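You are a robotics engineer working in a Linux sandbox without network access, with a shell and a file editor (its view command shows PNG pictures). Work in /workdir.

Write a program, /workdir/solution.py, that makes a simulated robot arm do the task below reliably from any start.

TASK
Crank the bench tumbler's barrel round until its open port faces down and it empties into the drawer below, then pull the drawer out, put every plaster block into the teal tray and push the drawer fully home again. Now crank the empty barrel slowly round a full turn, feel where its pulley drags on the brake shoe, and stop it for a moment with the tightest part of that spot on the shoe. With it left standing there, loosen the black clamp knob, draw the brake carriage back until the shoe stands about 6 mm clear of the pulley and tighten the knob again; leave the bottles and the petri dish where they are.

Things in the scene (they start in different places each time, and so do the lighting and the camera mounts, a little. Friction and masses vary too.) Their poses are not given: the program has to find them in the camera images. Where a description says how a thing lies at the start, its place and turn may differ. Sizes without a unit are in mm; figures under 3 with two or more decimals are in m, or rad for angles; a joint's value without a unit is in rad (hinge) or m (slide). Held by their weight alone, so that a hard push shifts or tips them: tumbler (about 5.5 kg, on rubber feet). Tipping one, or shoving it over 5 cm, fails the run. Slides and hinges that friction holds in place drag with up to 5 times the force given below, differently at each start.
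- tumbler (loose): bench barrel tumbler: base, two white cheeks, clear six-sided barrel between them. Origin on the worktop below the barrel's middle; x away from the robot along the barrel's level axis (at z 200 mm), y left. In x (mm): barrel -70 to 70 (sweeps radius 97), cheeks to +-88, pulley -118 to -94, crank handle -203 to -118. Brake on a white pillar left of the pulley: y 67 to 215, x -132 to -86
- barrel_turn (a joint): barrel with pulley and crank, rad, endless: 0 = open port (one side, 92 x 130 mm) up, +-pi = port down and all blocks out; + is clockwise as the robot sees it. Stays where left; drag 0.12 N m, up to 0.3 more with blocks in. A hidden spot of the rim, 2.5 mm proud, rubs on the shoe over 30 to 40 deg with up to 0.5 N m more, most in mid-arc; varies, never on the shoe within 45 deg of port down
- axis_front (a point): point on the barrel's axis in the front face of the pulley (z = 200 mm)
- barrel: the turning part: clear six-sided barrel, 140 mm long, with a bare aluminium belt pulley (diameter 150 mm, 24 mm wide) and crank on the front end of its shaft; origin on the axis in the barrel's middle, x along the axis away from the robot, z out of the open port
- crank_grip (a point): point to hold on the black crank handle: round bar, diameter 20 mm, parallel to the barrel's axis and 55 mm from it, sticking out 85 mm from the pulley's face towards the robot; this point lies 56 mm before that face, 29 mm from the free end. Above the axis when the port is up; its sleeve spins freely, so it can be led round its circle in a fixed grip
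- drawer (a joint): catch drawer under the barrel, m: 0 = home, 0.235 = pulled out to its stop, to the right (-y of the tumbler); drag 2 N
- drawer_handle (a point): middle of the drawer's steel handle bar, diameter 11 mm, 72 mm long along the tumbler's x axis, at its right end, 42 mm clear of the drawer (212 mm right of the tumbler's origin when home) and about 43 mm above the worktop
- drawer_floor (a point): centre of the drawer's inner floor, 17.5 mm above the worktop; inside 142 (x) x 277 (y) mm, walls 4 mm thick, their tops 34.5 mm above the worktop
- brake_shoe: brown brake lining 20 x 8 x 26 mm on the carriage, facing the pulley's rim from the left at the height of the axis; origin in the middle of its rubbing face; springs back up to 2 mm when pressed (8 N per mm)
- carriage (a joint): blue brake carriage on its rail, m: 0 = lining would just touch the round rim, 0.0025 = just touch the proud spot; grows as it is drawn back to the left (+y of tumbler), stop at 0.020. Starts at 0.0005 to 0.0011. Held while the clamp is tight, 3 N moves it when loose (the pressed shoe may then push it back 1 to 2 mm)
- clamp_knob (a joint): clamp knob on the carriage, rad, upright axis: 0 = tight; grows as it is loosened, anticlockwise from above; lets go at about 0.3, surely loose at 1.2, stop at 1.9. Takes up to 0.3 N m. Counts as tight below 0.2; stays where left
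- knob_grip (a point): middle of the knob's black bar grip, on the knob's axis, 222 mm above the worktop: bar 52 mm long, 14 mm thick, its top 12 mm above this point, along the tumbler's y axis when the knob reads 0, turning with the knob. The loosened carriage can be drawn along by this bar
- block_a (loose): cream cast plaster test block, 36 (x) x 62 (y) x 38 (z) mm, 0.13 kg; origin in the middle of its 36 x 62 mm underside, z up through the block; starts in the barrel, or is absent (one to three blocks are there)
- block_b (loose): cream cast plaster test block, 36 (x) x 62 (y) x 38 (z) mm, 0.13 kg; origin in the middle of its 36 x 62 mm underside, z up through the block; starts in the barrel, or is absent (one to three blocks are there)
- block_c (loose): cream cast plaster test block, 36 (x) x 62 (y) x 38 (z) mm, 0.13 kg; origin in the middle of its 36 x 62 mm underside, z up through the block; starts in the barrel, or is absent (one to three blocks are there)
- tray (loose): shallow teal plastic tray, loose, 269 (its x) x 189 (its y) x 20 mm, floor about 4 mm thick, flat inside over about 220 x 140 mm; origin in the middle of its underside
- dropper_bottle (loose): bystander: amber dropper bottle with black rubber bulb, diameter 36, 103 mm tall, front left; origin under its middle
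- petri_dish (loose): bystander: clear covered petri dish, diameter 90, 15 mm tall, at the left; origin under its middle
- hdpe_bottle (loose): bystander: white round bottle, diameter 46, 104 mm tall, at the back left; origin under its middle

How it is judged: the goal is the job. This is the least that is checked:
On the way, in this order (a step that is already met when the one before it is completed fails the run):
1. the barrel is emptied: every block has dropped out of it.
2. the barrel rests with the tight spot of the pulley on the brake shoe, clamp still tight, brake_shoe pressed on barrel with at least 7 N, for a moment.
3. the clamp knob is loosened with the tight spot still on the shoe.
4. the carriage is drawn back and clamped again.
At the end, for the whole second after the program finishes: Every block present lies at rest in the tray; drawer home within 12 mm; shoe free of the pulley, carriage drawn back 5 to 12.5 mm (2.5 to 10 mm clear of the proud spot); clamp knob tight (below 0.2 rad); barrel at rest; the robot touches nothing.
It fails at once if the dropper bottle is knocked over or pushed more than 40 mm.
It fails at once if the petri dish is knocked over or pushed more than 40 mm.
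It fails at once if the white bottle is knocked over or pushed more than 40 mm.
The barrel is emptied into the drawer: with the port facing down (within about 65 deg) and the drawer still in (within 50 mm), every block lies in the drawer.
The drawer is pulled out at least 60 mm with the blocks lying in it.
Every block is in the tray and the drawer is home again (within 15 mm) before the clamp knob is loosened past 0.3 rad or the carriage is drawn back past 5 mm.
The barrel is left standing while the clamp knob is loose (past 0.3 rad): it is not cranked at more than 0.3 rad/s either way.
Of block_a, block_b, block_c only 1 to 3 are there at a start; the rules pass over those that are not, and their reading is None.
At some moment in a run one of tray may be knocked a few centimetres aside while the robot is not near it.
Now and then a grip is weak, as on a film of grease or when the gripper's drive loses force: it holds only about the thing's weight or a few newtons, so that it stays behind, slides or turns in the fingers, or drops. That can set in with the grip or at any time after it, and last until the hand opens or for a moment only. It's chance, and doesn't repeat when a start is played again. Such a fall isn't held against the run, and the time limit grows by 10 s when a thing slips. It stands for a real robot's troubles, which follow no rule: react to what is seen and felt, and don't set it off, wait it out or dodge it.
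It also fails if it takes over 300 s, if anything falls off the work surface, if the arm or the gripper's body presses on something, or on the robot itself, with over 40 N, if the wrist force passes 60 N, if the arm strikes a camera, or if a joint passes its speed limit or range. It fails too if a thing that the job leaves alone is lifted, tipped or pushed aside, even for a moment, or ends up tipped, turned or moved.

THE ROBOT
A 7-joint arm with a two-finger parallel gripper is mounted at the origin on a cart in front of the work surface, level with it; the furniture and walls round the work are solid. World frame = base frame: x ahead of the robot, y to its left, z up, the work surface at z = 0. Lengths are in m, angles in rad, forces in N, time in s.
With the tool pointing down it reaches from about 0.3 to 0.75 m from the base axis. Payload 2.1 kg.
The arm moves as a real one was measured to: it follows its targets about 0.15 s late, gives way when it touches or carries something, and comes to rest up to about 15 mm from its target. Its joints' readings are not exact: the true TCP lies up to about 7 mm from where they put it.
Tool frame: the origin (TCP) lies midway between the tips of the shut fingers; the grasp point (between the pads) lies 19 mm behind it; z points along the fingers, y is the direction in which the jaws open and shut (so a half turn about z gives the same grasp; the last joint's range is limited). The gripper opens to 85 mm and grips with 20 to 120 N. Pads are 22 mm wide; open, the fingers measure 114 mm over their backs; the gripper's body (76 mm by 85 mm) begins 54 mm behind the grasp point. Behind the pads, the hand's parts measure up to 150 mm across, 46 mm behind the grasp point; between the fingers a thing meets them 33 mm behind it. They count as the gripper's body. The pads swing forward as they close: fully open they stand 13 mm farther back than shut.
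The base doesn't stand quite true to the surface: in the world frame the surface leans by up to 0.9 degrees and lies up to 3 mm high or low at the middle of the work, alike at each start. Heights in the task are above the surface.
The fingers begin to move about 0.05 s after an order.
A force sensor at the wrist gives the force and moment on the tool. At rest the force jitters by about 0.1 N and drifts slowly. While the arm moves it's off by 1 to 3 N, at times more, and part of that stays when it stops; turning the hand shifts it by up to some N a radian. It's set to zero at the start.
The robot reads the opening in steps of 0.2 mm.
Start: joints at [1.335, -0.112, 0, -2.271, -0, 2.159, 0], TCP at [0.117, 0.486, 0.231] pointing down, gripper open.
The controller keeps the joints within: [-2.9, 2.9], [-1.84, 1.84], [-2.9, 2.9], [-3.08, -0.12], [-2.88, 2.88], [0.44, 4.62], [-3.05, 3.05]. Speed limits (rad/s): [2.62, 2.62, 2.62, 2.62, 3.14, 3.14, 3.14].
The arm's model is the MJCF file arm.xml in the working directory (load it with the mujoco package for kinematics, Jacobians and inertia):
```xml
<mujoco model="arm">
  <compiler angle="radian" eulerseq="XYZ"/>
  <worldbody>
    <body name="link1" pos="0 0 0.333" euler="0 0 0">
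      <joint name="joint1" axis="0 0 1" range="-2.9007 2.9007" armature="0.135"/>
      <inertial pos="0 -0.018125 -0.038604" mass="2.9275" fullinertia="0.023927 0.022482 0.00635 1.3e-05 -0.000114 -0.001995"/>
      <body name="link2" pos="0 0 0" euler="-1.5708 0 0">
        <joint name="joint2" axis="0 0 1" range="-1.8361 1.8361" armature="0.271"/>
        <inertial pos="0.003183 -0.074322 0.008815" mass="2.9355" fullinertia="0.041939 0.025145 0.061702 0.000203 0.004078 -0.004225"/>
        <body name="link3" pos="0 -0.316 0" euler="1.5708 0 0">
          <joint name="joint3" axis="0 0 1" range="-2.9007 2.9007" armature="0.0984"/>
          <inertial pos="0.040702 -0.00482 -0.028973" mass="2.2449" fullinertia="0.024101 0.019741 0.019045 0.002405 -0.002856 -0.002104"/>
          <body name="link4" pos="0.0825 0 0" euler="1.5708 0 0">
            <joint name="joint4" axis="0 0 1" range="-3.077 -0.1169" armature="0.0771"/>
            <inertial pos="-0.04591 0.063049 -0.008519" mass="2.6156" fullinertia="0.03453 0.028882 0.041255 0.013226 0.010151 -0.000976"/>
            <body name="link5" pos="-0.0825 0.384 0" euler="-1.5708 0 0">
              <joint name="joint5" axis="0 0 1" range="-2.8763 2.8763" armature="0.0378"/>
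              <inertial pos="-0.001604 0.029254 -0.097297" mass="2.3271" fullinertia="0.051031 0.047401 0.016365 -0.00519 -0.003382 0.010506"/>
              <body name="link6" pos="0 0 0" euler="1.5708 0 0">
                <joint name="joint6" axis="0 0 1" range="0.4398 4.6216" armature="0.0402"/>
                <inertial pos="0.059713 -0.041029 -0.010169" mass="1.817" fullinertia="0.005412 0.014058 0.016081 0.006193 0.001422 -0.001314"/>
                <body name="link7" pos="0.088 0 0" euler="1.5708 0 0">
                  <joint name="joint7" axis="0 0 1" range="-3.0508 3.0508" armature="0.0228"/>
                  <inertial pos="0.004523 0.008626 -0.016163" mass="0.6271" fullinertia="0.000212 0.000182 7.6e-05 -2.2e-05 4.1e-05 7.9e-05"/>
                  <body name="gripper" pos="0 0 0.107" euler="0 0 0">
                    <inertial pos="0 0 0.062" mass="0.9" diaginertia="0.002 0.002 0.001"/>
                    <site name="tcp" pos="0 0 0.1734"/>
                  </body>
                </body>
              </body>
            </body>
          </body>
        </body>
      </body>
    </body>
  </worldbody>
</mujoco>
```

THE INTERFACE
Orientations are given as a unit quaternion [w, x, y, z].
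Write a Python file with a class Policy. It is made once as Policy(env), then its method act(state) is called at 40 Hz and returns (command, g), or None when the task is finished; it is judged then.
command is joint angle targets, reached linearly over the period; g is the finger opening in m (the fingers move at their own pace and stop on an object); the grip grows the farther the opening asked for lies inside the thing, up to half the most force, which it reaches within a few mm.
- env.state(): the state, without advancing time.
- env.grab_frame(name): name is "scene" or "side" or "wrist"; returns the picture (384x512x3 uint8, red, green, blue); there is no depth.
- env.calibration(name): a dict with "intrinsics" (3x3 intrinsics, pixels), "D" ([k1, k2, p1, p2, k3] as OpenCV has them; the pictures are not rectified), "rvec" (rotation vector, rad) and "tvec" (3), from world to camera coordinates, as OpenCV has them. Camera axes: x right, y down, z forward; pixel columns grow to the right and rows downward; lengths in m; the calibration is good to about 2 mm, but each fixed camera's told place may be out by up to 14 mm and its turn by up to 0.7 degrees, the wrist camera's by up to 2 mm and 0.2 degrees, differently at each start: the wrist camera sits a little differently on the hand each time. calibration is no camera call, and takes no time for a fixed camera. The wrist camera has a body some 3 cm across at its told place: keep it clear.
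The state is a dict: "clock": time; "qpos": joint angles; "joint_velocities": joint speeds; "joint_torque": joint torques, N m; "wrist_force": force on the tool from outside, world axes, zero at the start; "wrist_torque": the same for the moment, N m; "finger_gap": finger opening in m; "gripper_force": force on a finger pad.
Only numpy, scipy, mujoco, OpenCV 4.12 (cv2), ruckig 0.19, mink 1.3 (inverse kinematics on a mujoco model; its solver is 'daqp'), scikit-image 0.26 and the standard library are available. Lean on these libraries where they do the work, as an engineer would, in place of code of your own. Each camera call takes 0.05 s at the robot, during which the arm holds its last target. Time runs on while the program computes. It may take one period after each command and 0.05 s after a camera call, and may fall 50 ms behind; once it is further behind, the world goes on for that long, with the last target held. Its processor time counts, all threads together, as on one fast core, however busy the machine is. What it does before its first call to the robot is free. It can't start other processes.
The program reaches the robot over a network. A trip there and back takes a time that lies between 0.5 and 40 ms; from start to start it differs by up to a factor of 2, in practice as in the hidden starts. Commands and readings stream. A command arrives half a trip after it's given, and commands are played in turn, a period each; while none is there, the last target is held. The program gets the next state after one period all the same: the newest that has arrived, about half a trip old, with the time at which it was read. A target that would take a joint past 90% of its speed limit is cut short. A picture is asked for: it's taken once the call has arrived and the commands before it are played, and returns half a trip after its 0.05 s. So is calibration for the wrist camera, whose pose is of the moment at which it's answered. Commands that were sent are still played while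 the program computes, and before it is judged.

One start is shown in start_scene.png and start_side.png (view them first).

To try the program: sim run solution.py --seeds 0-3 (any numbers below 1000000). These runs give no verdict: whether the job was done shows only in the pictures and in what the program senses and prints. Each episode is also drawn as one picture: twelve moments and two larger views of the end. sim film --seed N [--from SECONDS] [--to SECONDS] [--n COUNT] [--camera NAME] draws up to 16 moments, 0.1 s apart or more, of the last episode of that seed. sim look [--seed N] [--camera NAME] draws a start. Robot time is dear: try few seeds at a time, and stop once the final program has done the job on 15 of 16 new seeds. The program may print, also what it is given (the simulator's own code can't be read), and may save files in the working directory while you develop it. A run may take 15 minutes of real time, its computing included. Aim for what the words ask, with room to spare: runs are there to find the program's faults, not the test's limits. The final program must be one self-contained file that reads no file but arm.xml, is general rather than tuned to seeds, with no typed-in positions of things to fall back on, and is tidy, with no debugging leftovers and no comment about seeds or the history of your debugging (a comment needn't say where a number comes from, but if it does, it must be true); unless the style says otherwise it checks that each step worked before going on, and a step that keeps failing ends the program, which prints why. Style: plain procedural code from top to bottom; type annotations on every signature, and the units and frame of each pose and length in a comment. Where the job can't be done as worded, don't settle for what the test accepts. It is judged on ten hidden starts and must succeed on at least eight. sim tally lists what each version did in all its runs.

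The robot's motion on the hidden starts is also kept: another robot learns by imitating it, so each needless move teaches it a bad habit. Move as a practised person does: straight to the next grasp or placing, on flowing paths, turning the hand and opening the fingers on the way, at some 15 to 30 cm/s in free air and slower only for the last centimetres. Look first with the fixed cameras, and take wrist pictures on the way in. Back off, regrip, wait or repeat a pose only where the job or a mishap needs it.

View /workdir/start_scene.png

View /workdir/start_side.png

```bash
cd /workdir; ls -la; sim --help; nproc; python -V; which sim; free -g
```

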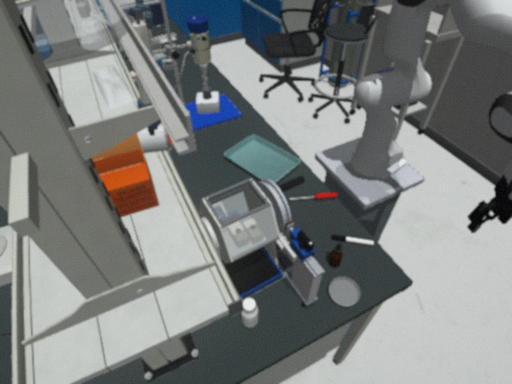

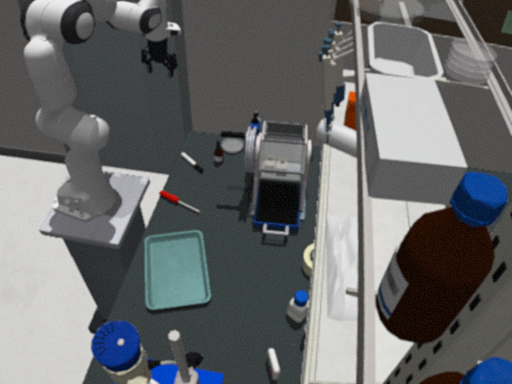

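```text
total 688
drwxr-xr-x  3 agent agent   4096 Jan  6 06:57 .
drwxr-xr-x 23 root  root    4096 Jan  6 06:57 ..
-rw-r--r--  1 agent agent   2521 Jan  1  1970 arm.xml
drwxr-xr-x  2 agent agent   4096 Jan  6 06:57 pics
-rw-r--r--  1 agent agent 335958 Jan  1  1970 start_scene.png
-rw-r--r--  1 agent agent 345830 Jan  1  1970 start_side.png
usage: sim [-h] {run,look,film,tally} ...

positional arguments:
  {run,look,film,tally}

options:
  -h, --help            show this help message and exit
4
Python 3.13.15
/bin/sim
               total        used        free      shared  buff/cache   available
Mem:               7           0           6           0           0           7
Swap:              0           0           0
```

```bash
cd /workdir; for c in run look film tally; do sim $c --help; done; ls pics; cat arm.xml | head -5; python -c "
import cv2
for n in ['scene','side']:
    a=cv2.imread(f'start_{n}.png'); cv2.imwrite(f'/tmp/{n}.png',cv2.resize(a,None,fx=3,fy=3,interpolation=cv2.INTER_CUBIC))
"; pip list 2>/dev/null
```

View /tmp/scene.png

View /tmp/side.png

```text
usage: sim run [-h] [--seeds SEEDS] [--film] program

positional arguments:
  program

options:
  -h, --help     show this help message and exit
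  --seeds SEEDS
  --film
usage: sim look [-h] [--seed SEED] [--camera CAMERA]

options:
  -h, --help       show this help message and exit
  --seed SEED
  --camera CAMERA
usage: sim film [-h] [--seed SEED] [--from START] [--to STOP] [--n N]
                [--camera CAMERA]

options:
  -h, --help       show this help message and exit
  --seed SEED
  --from START
  --to STOP
  --n N
  --camera CAMERA
usage: sim tally [-h] [program]

positional arguments:
  program

options:
  -h, --help  show this help message and exit
<mujoco model="arm">
  <compiler angle="radian" eulerseq="XYZ"/>
  <worldbody>
    <body name="link1" pos="0 0 0.333" euler="0 0 0">
      <joint name="joint1" axis="0 0 1" range="-2.9007 2.9007" armature="0.135"/>
```

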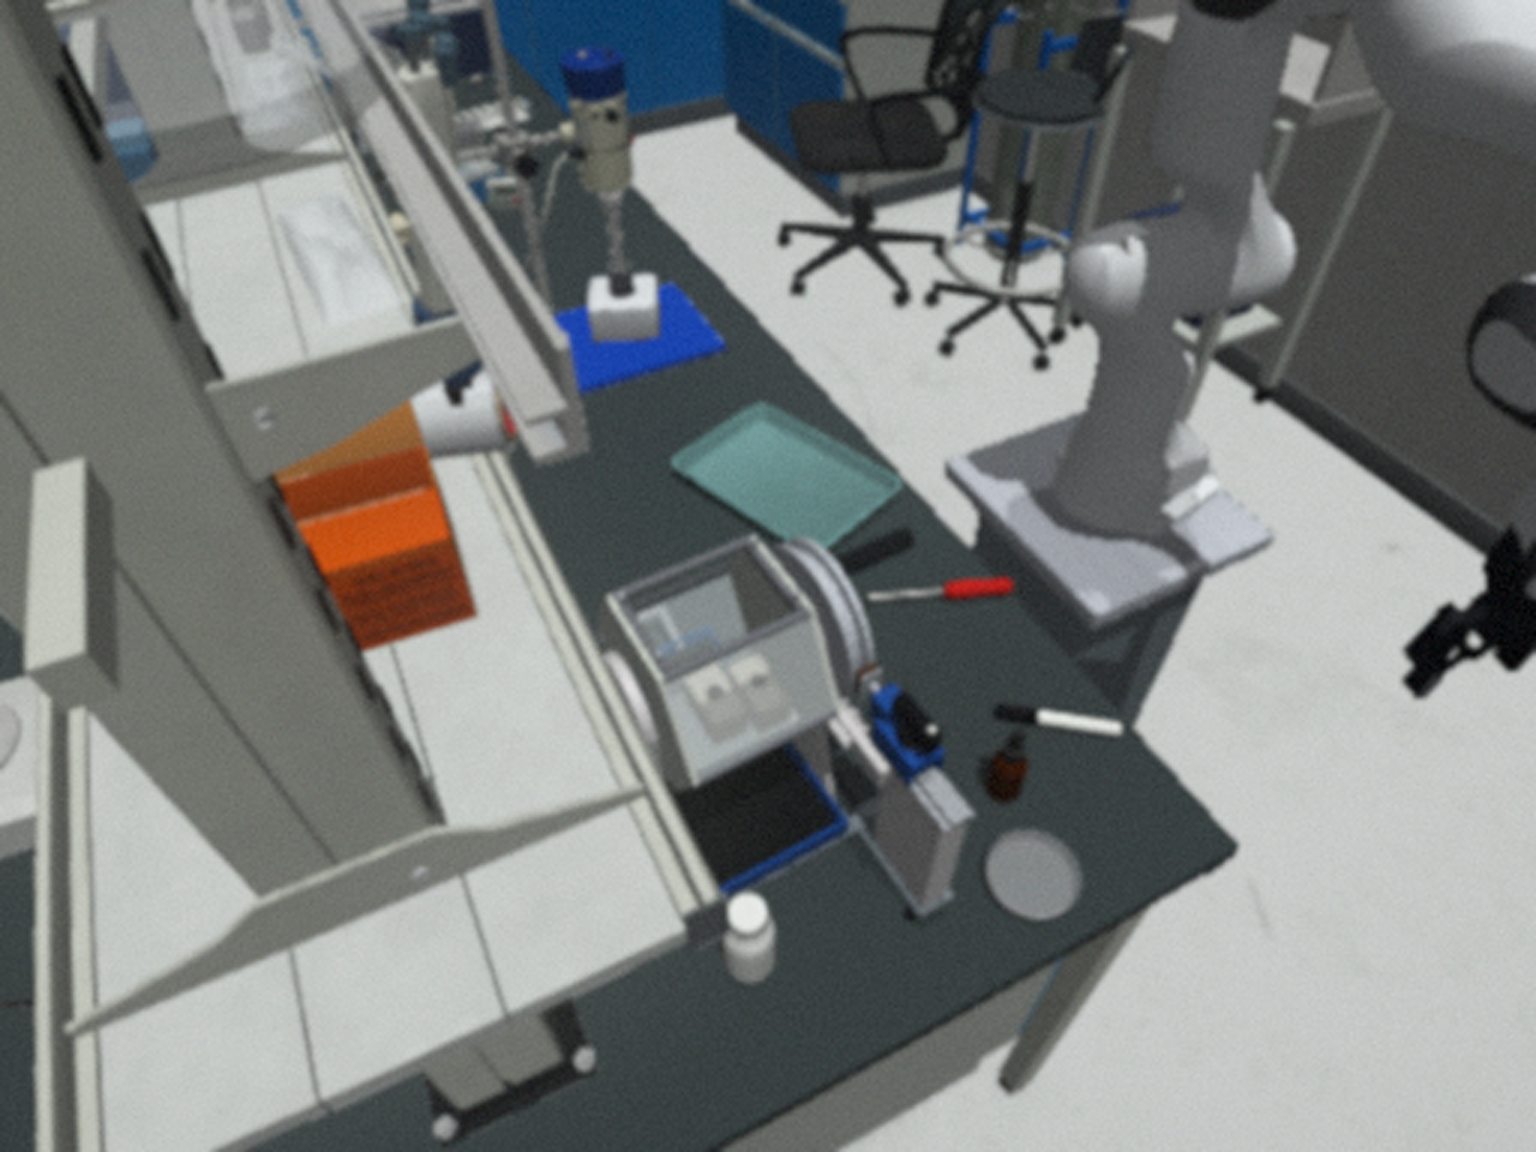

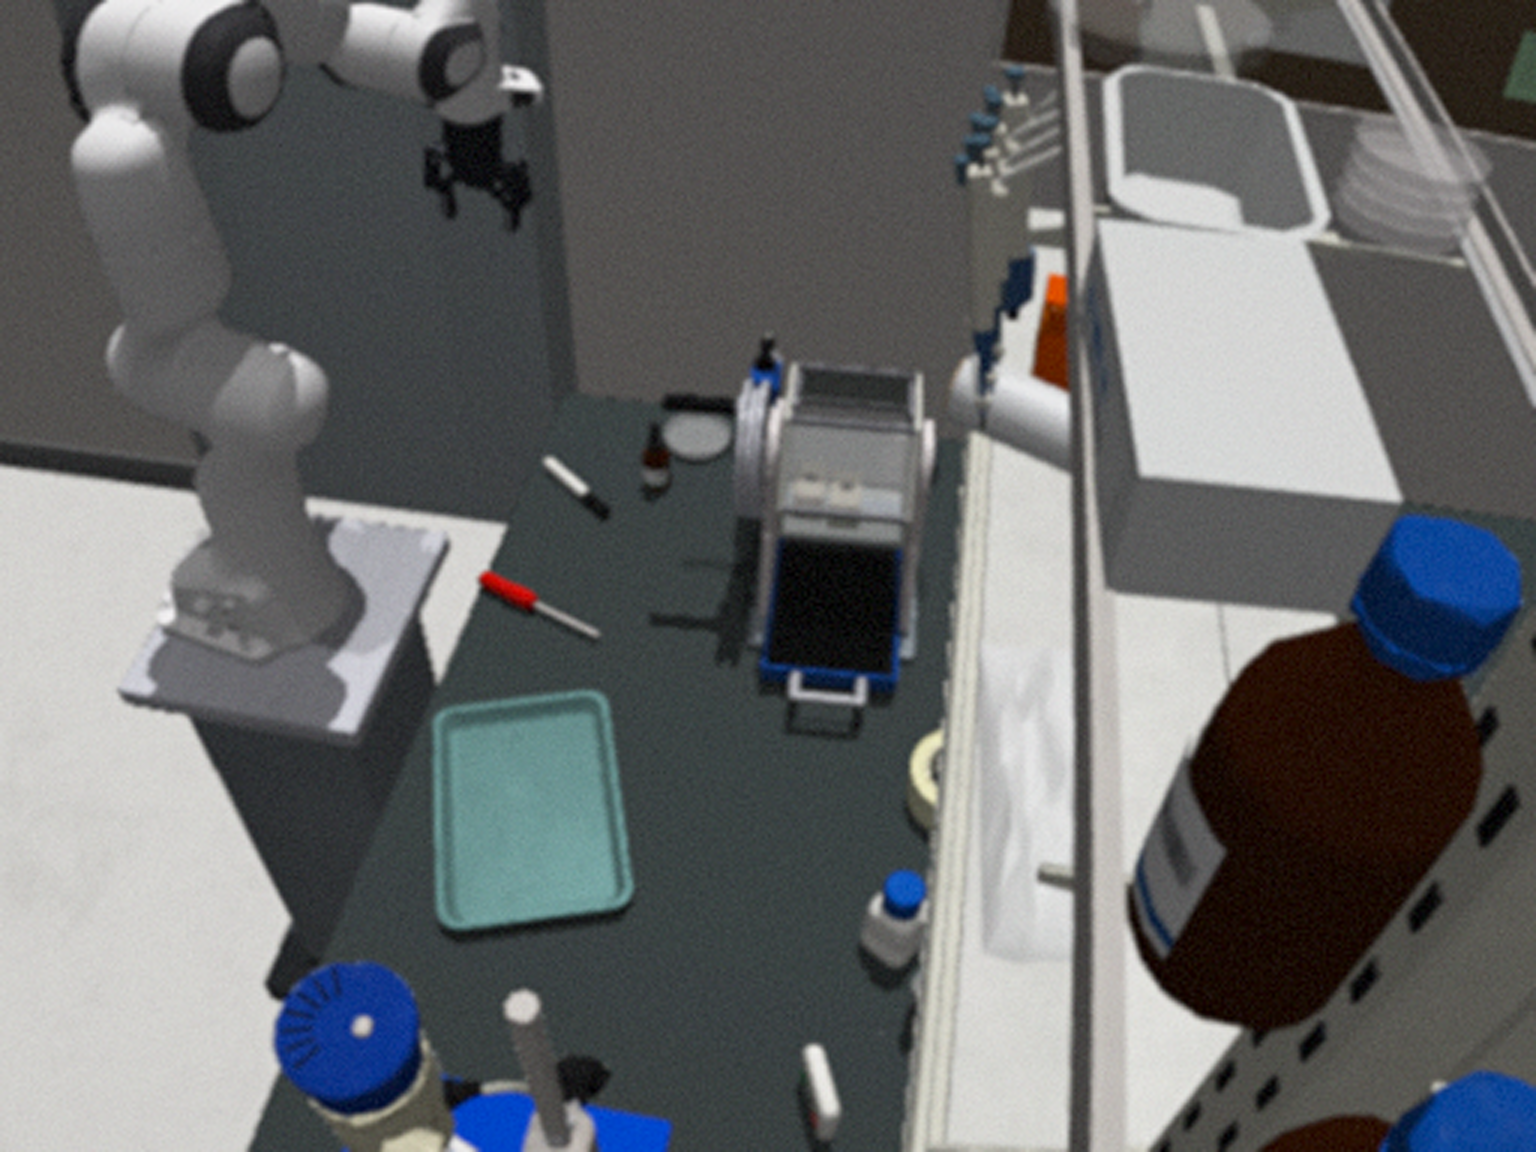

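```bash
cd /workdir; sed -i "s/print(name, os.getcwd(), os.environ.keys())/print(name)/; /print(n,d/d; /print(d\['state/d" dev/probe0.py; sim run dev/probe0.py --seeds 2-7 | grep -E "seed|data"; ls pics
cat > dev/common.py <<'E'
import numpy as np, mujoco, cv2, pickle, glob
from scipy.spatial.transform import Rotation as Rot
m=mujoco.MjModel.from_xml_path('/workdir/arm.xml'); d=mujoco.MjData(m)
def fk(q):
    d.qpos[:]=q; mujoco.mj_kinematics(m,d); T=np.eye(4); T[:3,3]=d.site_xpos[0]; T[:3,:3]=d.site_xmat[0].reshape(3,3); return T
def camT(c):
    R=cv2.Rodrigues(c['rvec'])[0]; T=np.eye(4); T[:3,:3]=R.T; T[:3,3]=-R.T@c['tvec']; return T
def proj(c,P): return cv2.projectPoints(np.asarray(P,float).reshape(-1,3),c['rvec'],c['tvec'],c['intrinsics'],c['D'])[0].reshape(-1,2)
def ray(c,uv):
    x=cv2.undistortPoints(np.array(uv,float).reshape(-1,1,2),c['intrinsics'],c['D']).reshape(-1,2); T=camT(c)
    return T[:3,3], np.c_[x,np.ones(len(x))]@T[:3,:3].T
def onz(c,uv,z):
    o,r=ray(c,uv); return o+r*((z-o[2])/r[:,2:3])
E
cd dev; python -c "
from common import *
np.set_printoptions(precision=4,suppress=True)
import os
fs=sorted(glob.glob('../data/start*'),key=os.path.getmtime)
rows=[]
for f in fs:
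    D=pickle.load(open(f,'rb'))
    print(f,[camT(D[n][1])[:3,3] for n in ['scene','side']])
    T=fk(D['state']['qpos']); 
    rows.append(np.hstack([D[n][0] for n in ['scene','side','wrist']])[:,:,::-1])
print(T); print(np.linalg.inv(T)@camT(D['wrist'][1]))
cv2.imwrite('/tmp/a.png',np.vstack(rows[:4]));cv2.imwrite('/tmp/b.png',np.vstack(rows[4:]))
"
```

View /tmp/a.png

View /tmp/b.png

View /workdir/pics/look_1.png

```text
seed 2: ran (1.47 s)
    data/start_02aa3c63.pkl
seed 3: ran (1.47 s)
    data/start_02a251ee.pkl
seed 4: ran (1.47 s)
    data/start_02c4d320.pkl
seed 5: ran (1.47 s)
    data/start_02df4aab.pkl
seed 6: ran (1.47 s)
    data/start_02c8e7eb.pkl
seed 7: ran (1.48 s)
    data/start_02c047bc.pkl
look_1.png
../data/start_02d4352a.pkl [array([0.8562, 0.6305, 0.8462]), array([ 0.7008, -0.8947,  1.0984])]
../data/start_02893565.pkl [array([0.8366, 0.6098, 0.8511]), array([ 0.6828, -0.8987,  1.0742])]
../data/start_02a251ee.pkl [array([0.8415, 0.6293, 0.8568]), array([ 0.6824, -0.8937,  1.0931])]
../data/start_02aa3c63.pkl [array([0.8294, 0.6159, 0.8519]), array([ 0.708 , -0.8948,  1.0948])]
../data/start_02df4aab.pkl [array([0.8473, 0.6425, 0.8493]), array([ 0.7073, -0.9056,  1.0885])]
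../data/start_02c4d320.pkl [array([0.8473, 0.6376, 0.8752]), array([ 0.6894, -0.8962,  1.0992])]
../data/start_02c8e7eb.pkl [array([0.8563, 0.6441, 0.8756]), array([ 0.6825, -0.8965,  1.1048])]
../data/start_02c047bc.pkl [array([0.8205, 0.6231, 0.8433]), array([ 0.6827, -0.9132,  1.0732])]
[[ 0.2336  0.9723 -0.0007  0.1168]
 [ 0.9723 -0.2336 -0.0029  0.4861]
 [-0.003  -0.     -1.      0.2298]
 [ 0.      0.      0.      1.    ]]
[[-0.0008  0.9594  0.2822 -0.0713]
 [-1.     -0.0011  0.0009 -0.0089]
 [ 0.0011 -0.2822  0.9594 -0.1427]
 [ 0.      0.      0.      1.    ]]
```

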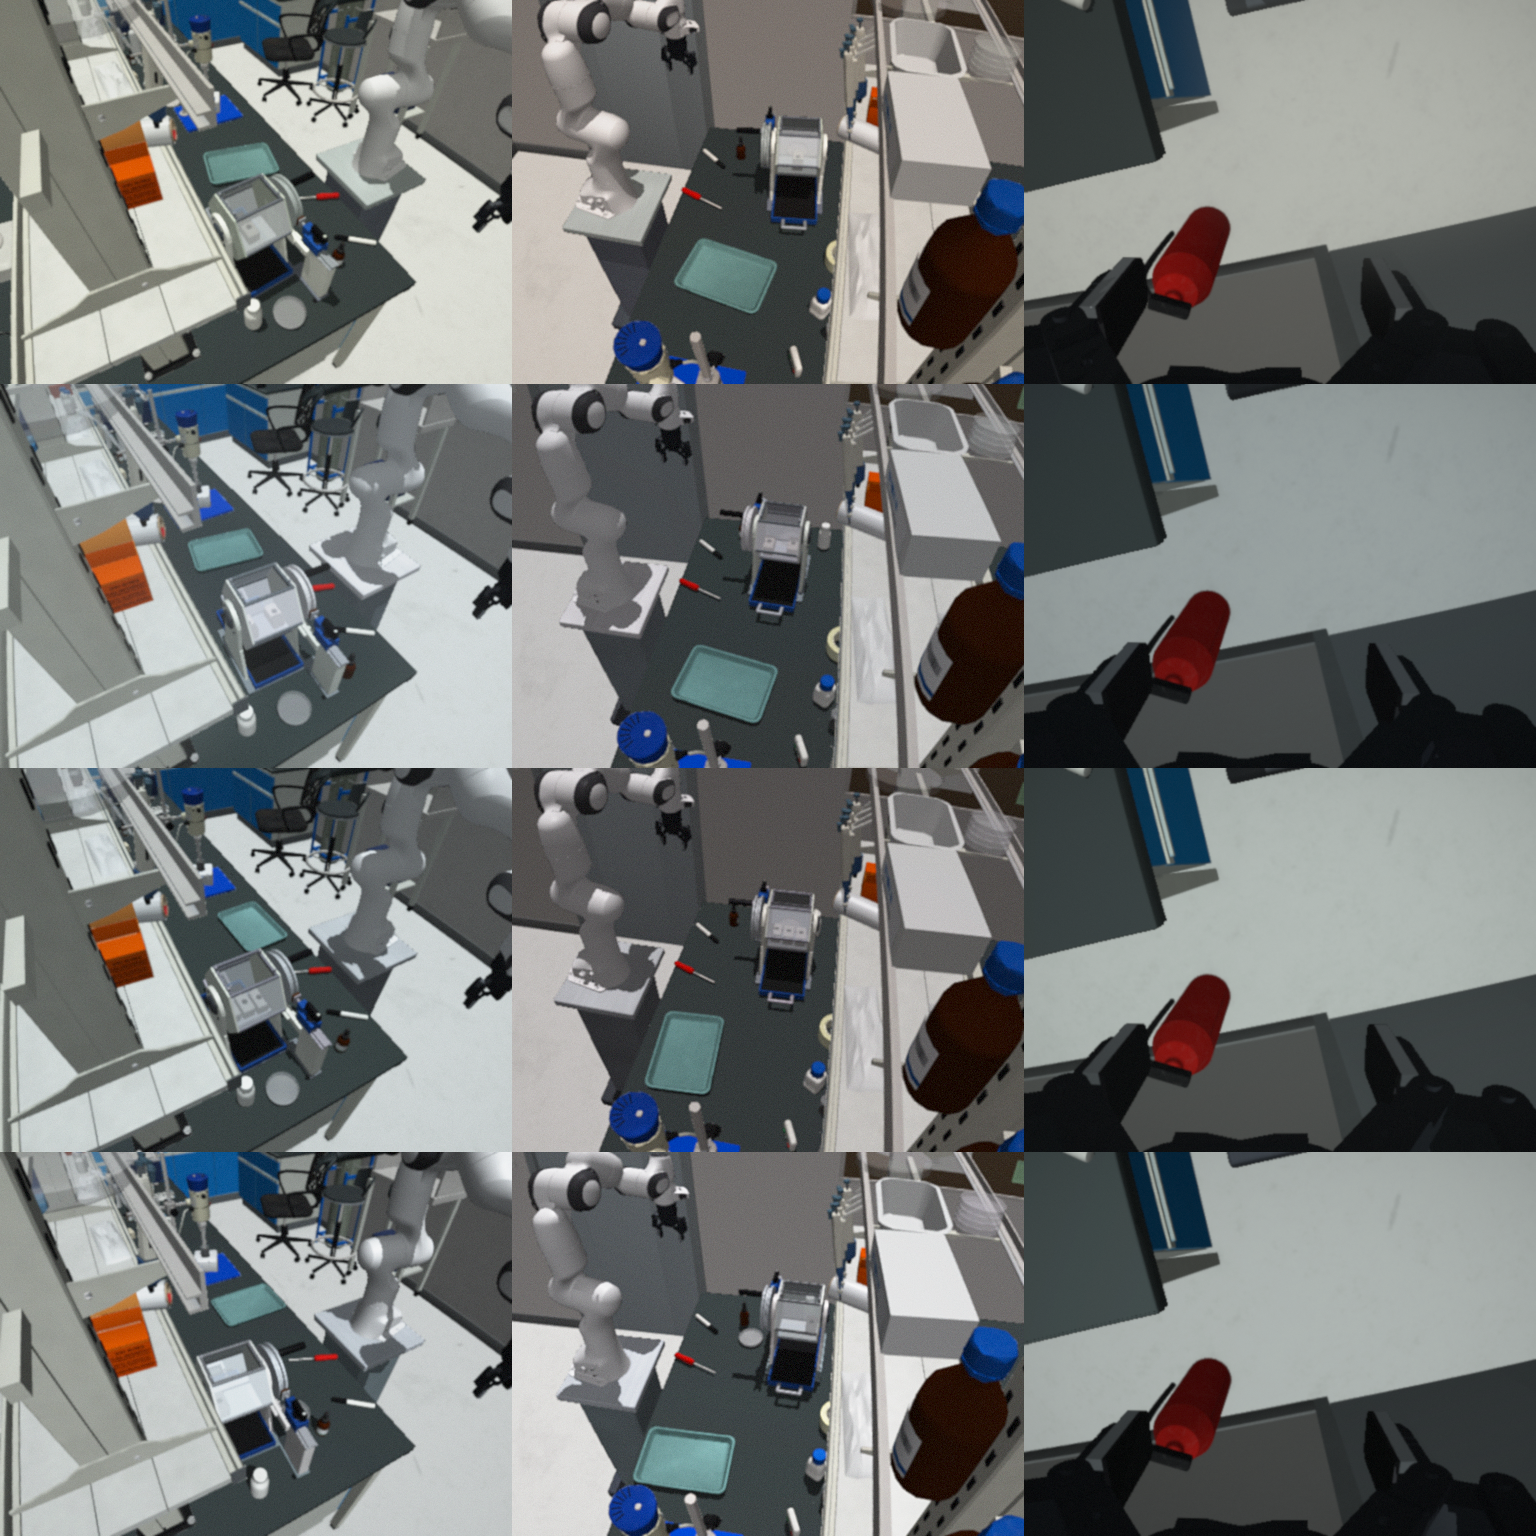

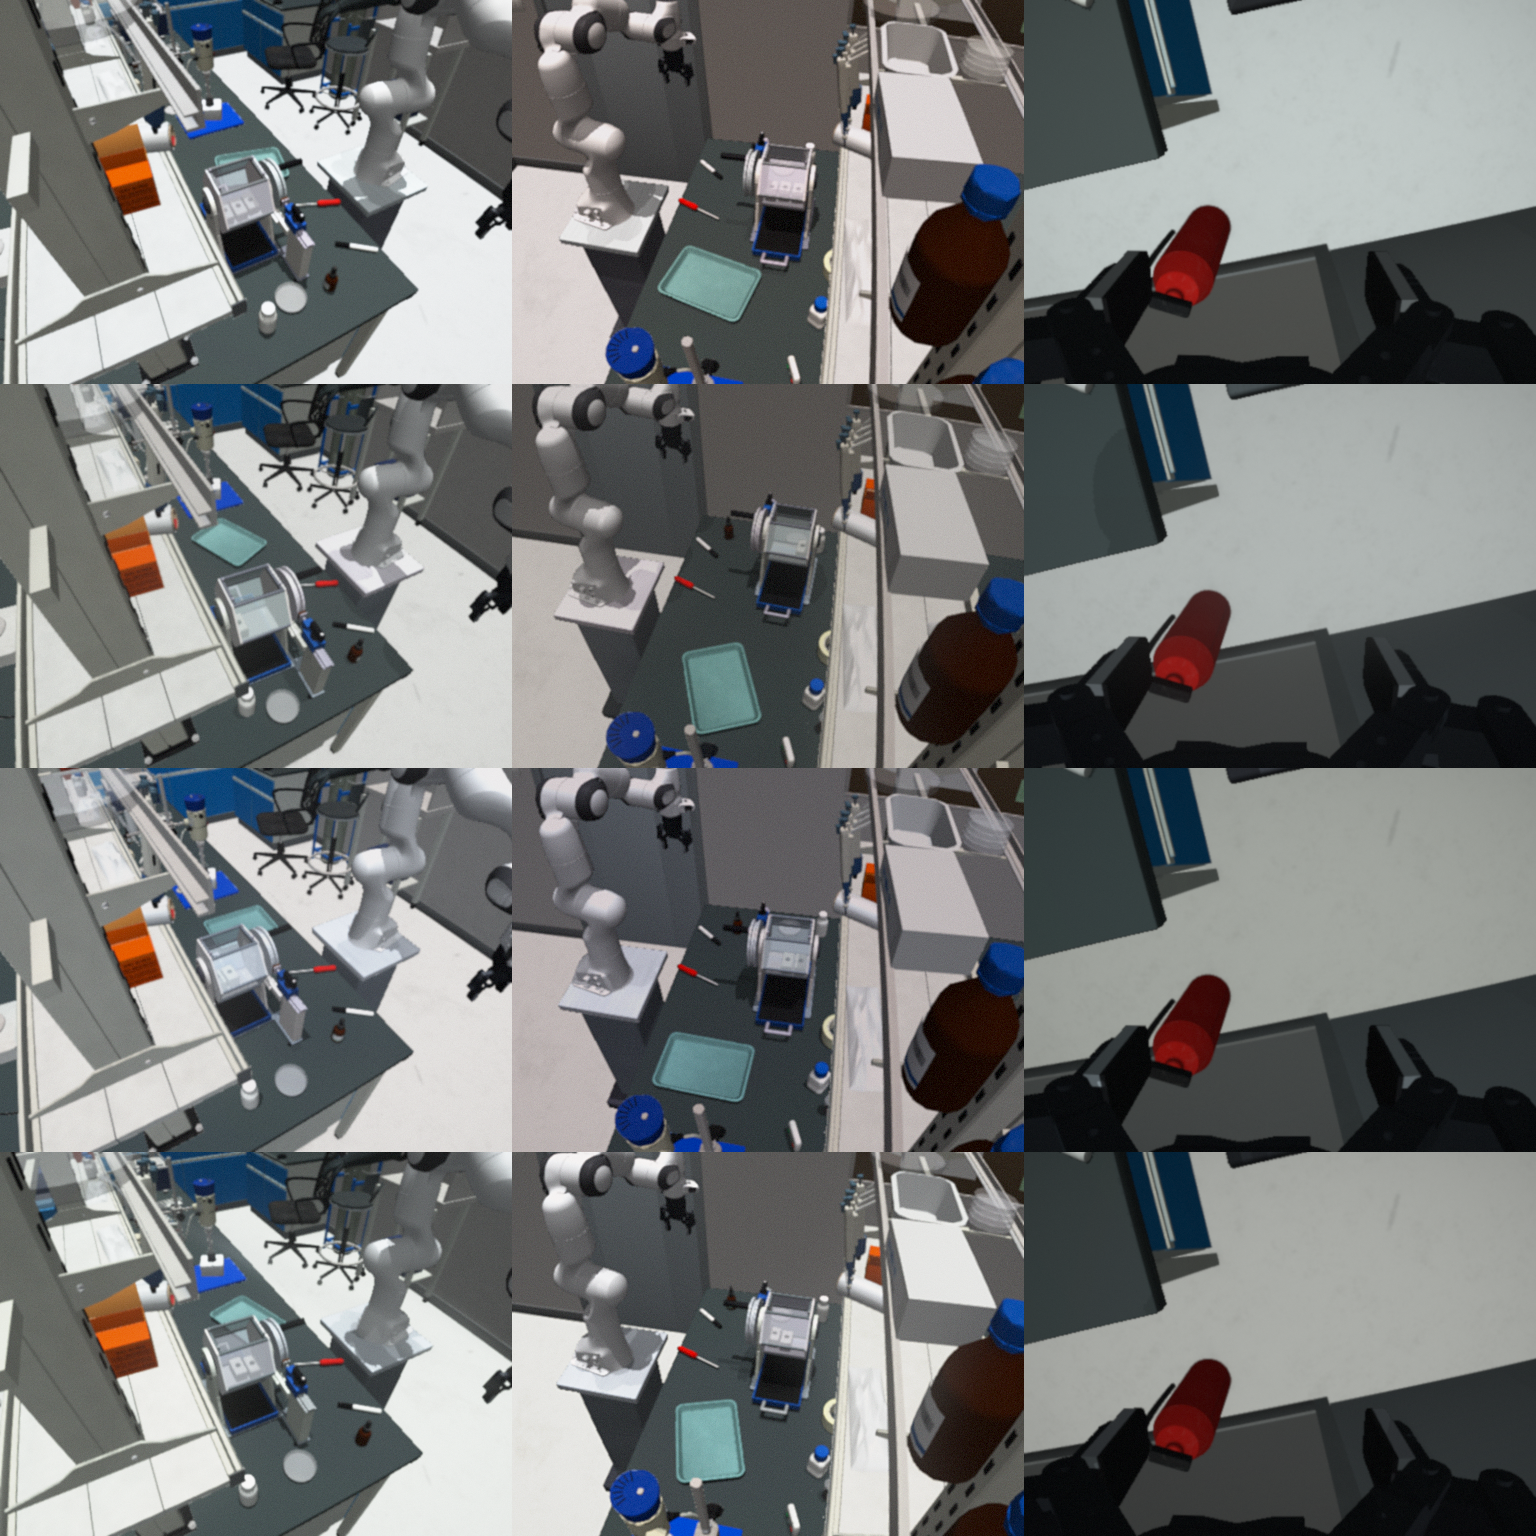

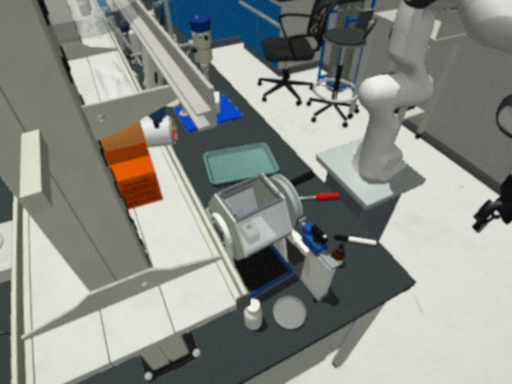

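```bash
cd /workdir/dev; cat >> common.py <<'E'
def tri(cs,uvs):
    A=np.zeros((3,3)); b=np.zeros(3)
    for c,uv in zip(cs,uvs):
        o,r=ray(c,uv); r=r[0]/np.linalg.norm(r[0]); M=np.eye(3)-np.outer(r,r); A+=M; b+=M@o
    return np.linalg.solve(A,b)
np.set_printoptions(precision=4,suppress=True,linewidth=160)
def crop(im,x0,y0,x1,y1,f=6,gamma=0.7):
    a=(255*(im[y0:y1,x0:x1,::-1]/255.)**gamma).astype(np.uint8)
    return cv2.resize(a,None,fx=f,fy=f,interpolation=cv2.INTER_CUBIC)
E
python -c "
from common import *
D=pickle.load(open('../data/start_02d4352a.pkl','rb'))
cv2.imwrite('/tmp/a.png',np.hstack([crop(D['scene'][0],190,160,350,330),crop(D['side'][0],210,90,350,260)]))
c=D['side'][1]; s=D['scene'][1]
print(onz(c,[[281,226]],.043), onz(c,[[212,274]],.01))
print(onz(s,[[415,282],[330,190],[300,160]],0))
for n in ['side','scene']:
  im=D[n][0][:,:,::-1].copy(); im=cv2.resize(im,None,fx=2,fy=2); c=D[n][1]
  for x in np.arange(.2,1.01,.1):
    for y in np.arange(-.6,.51,.1):
      u=proj(c,[x,y,0])[0]*2; cv2.circle(im,(int(u[0]),int(u[1])),2,(0,0,255) if abs(y)>.01 and abs(x-.5)>.01 else (0,255,255),-1)
  cv2.imwrite('/tmp/%s.png'%n,im)
cv2.imwrite('/tmp/b.png',np.hstack([cv2.imread('/tmp/side.png'),cv2.imread('/tmp/scene.png')]))
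"
```

View /tmp/a.png

View /tmp/b.png

```text
[[ 0.6388 -0.051   0.043 ]] [[ 0.457  -0.2428  0.01  ]]
[[ 0.2327  0.4587  0.    ]
 [ 0.2384  0.0462  0.    ]
 [ 0.2482 -0.1417  0.    ]]
```

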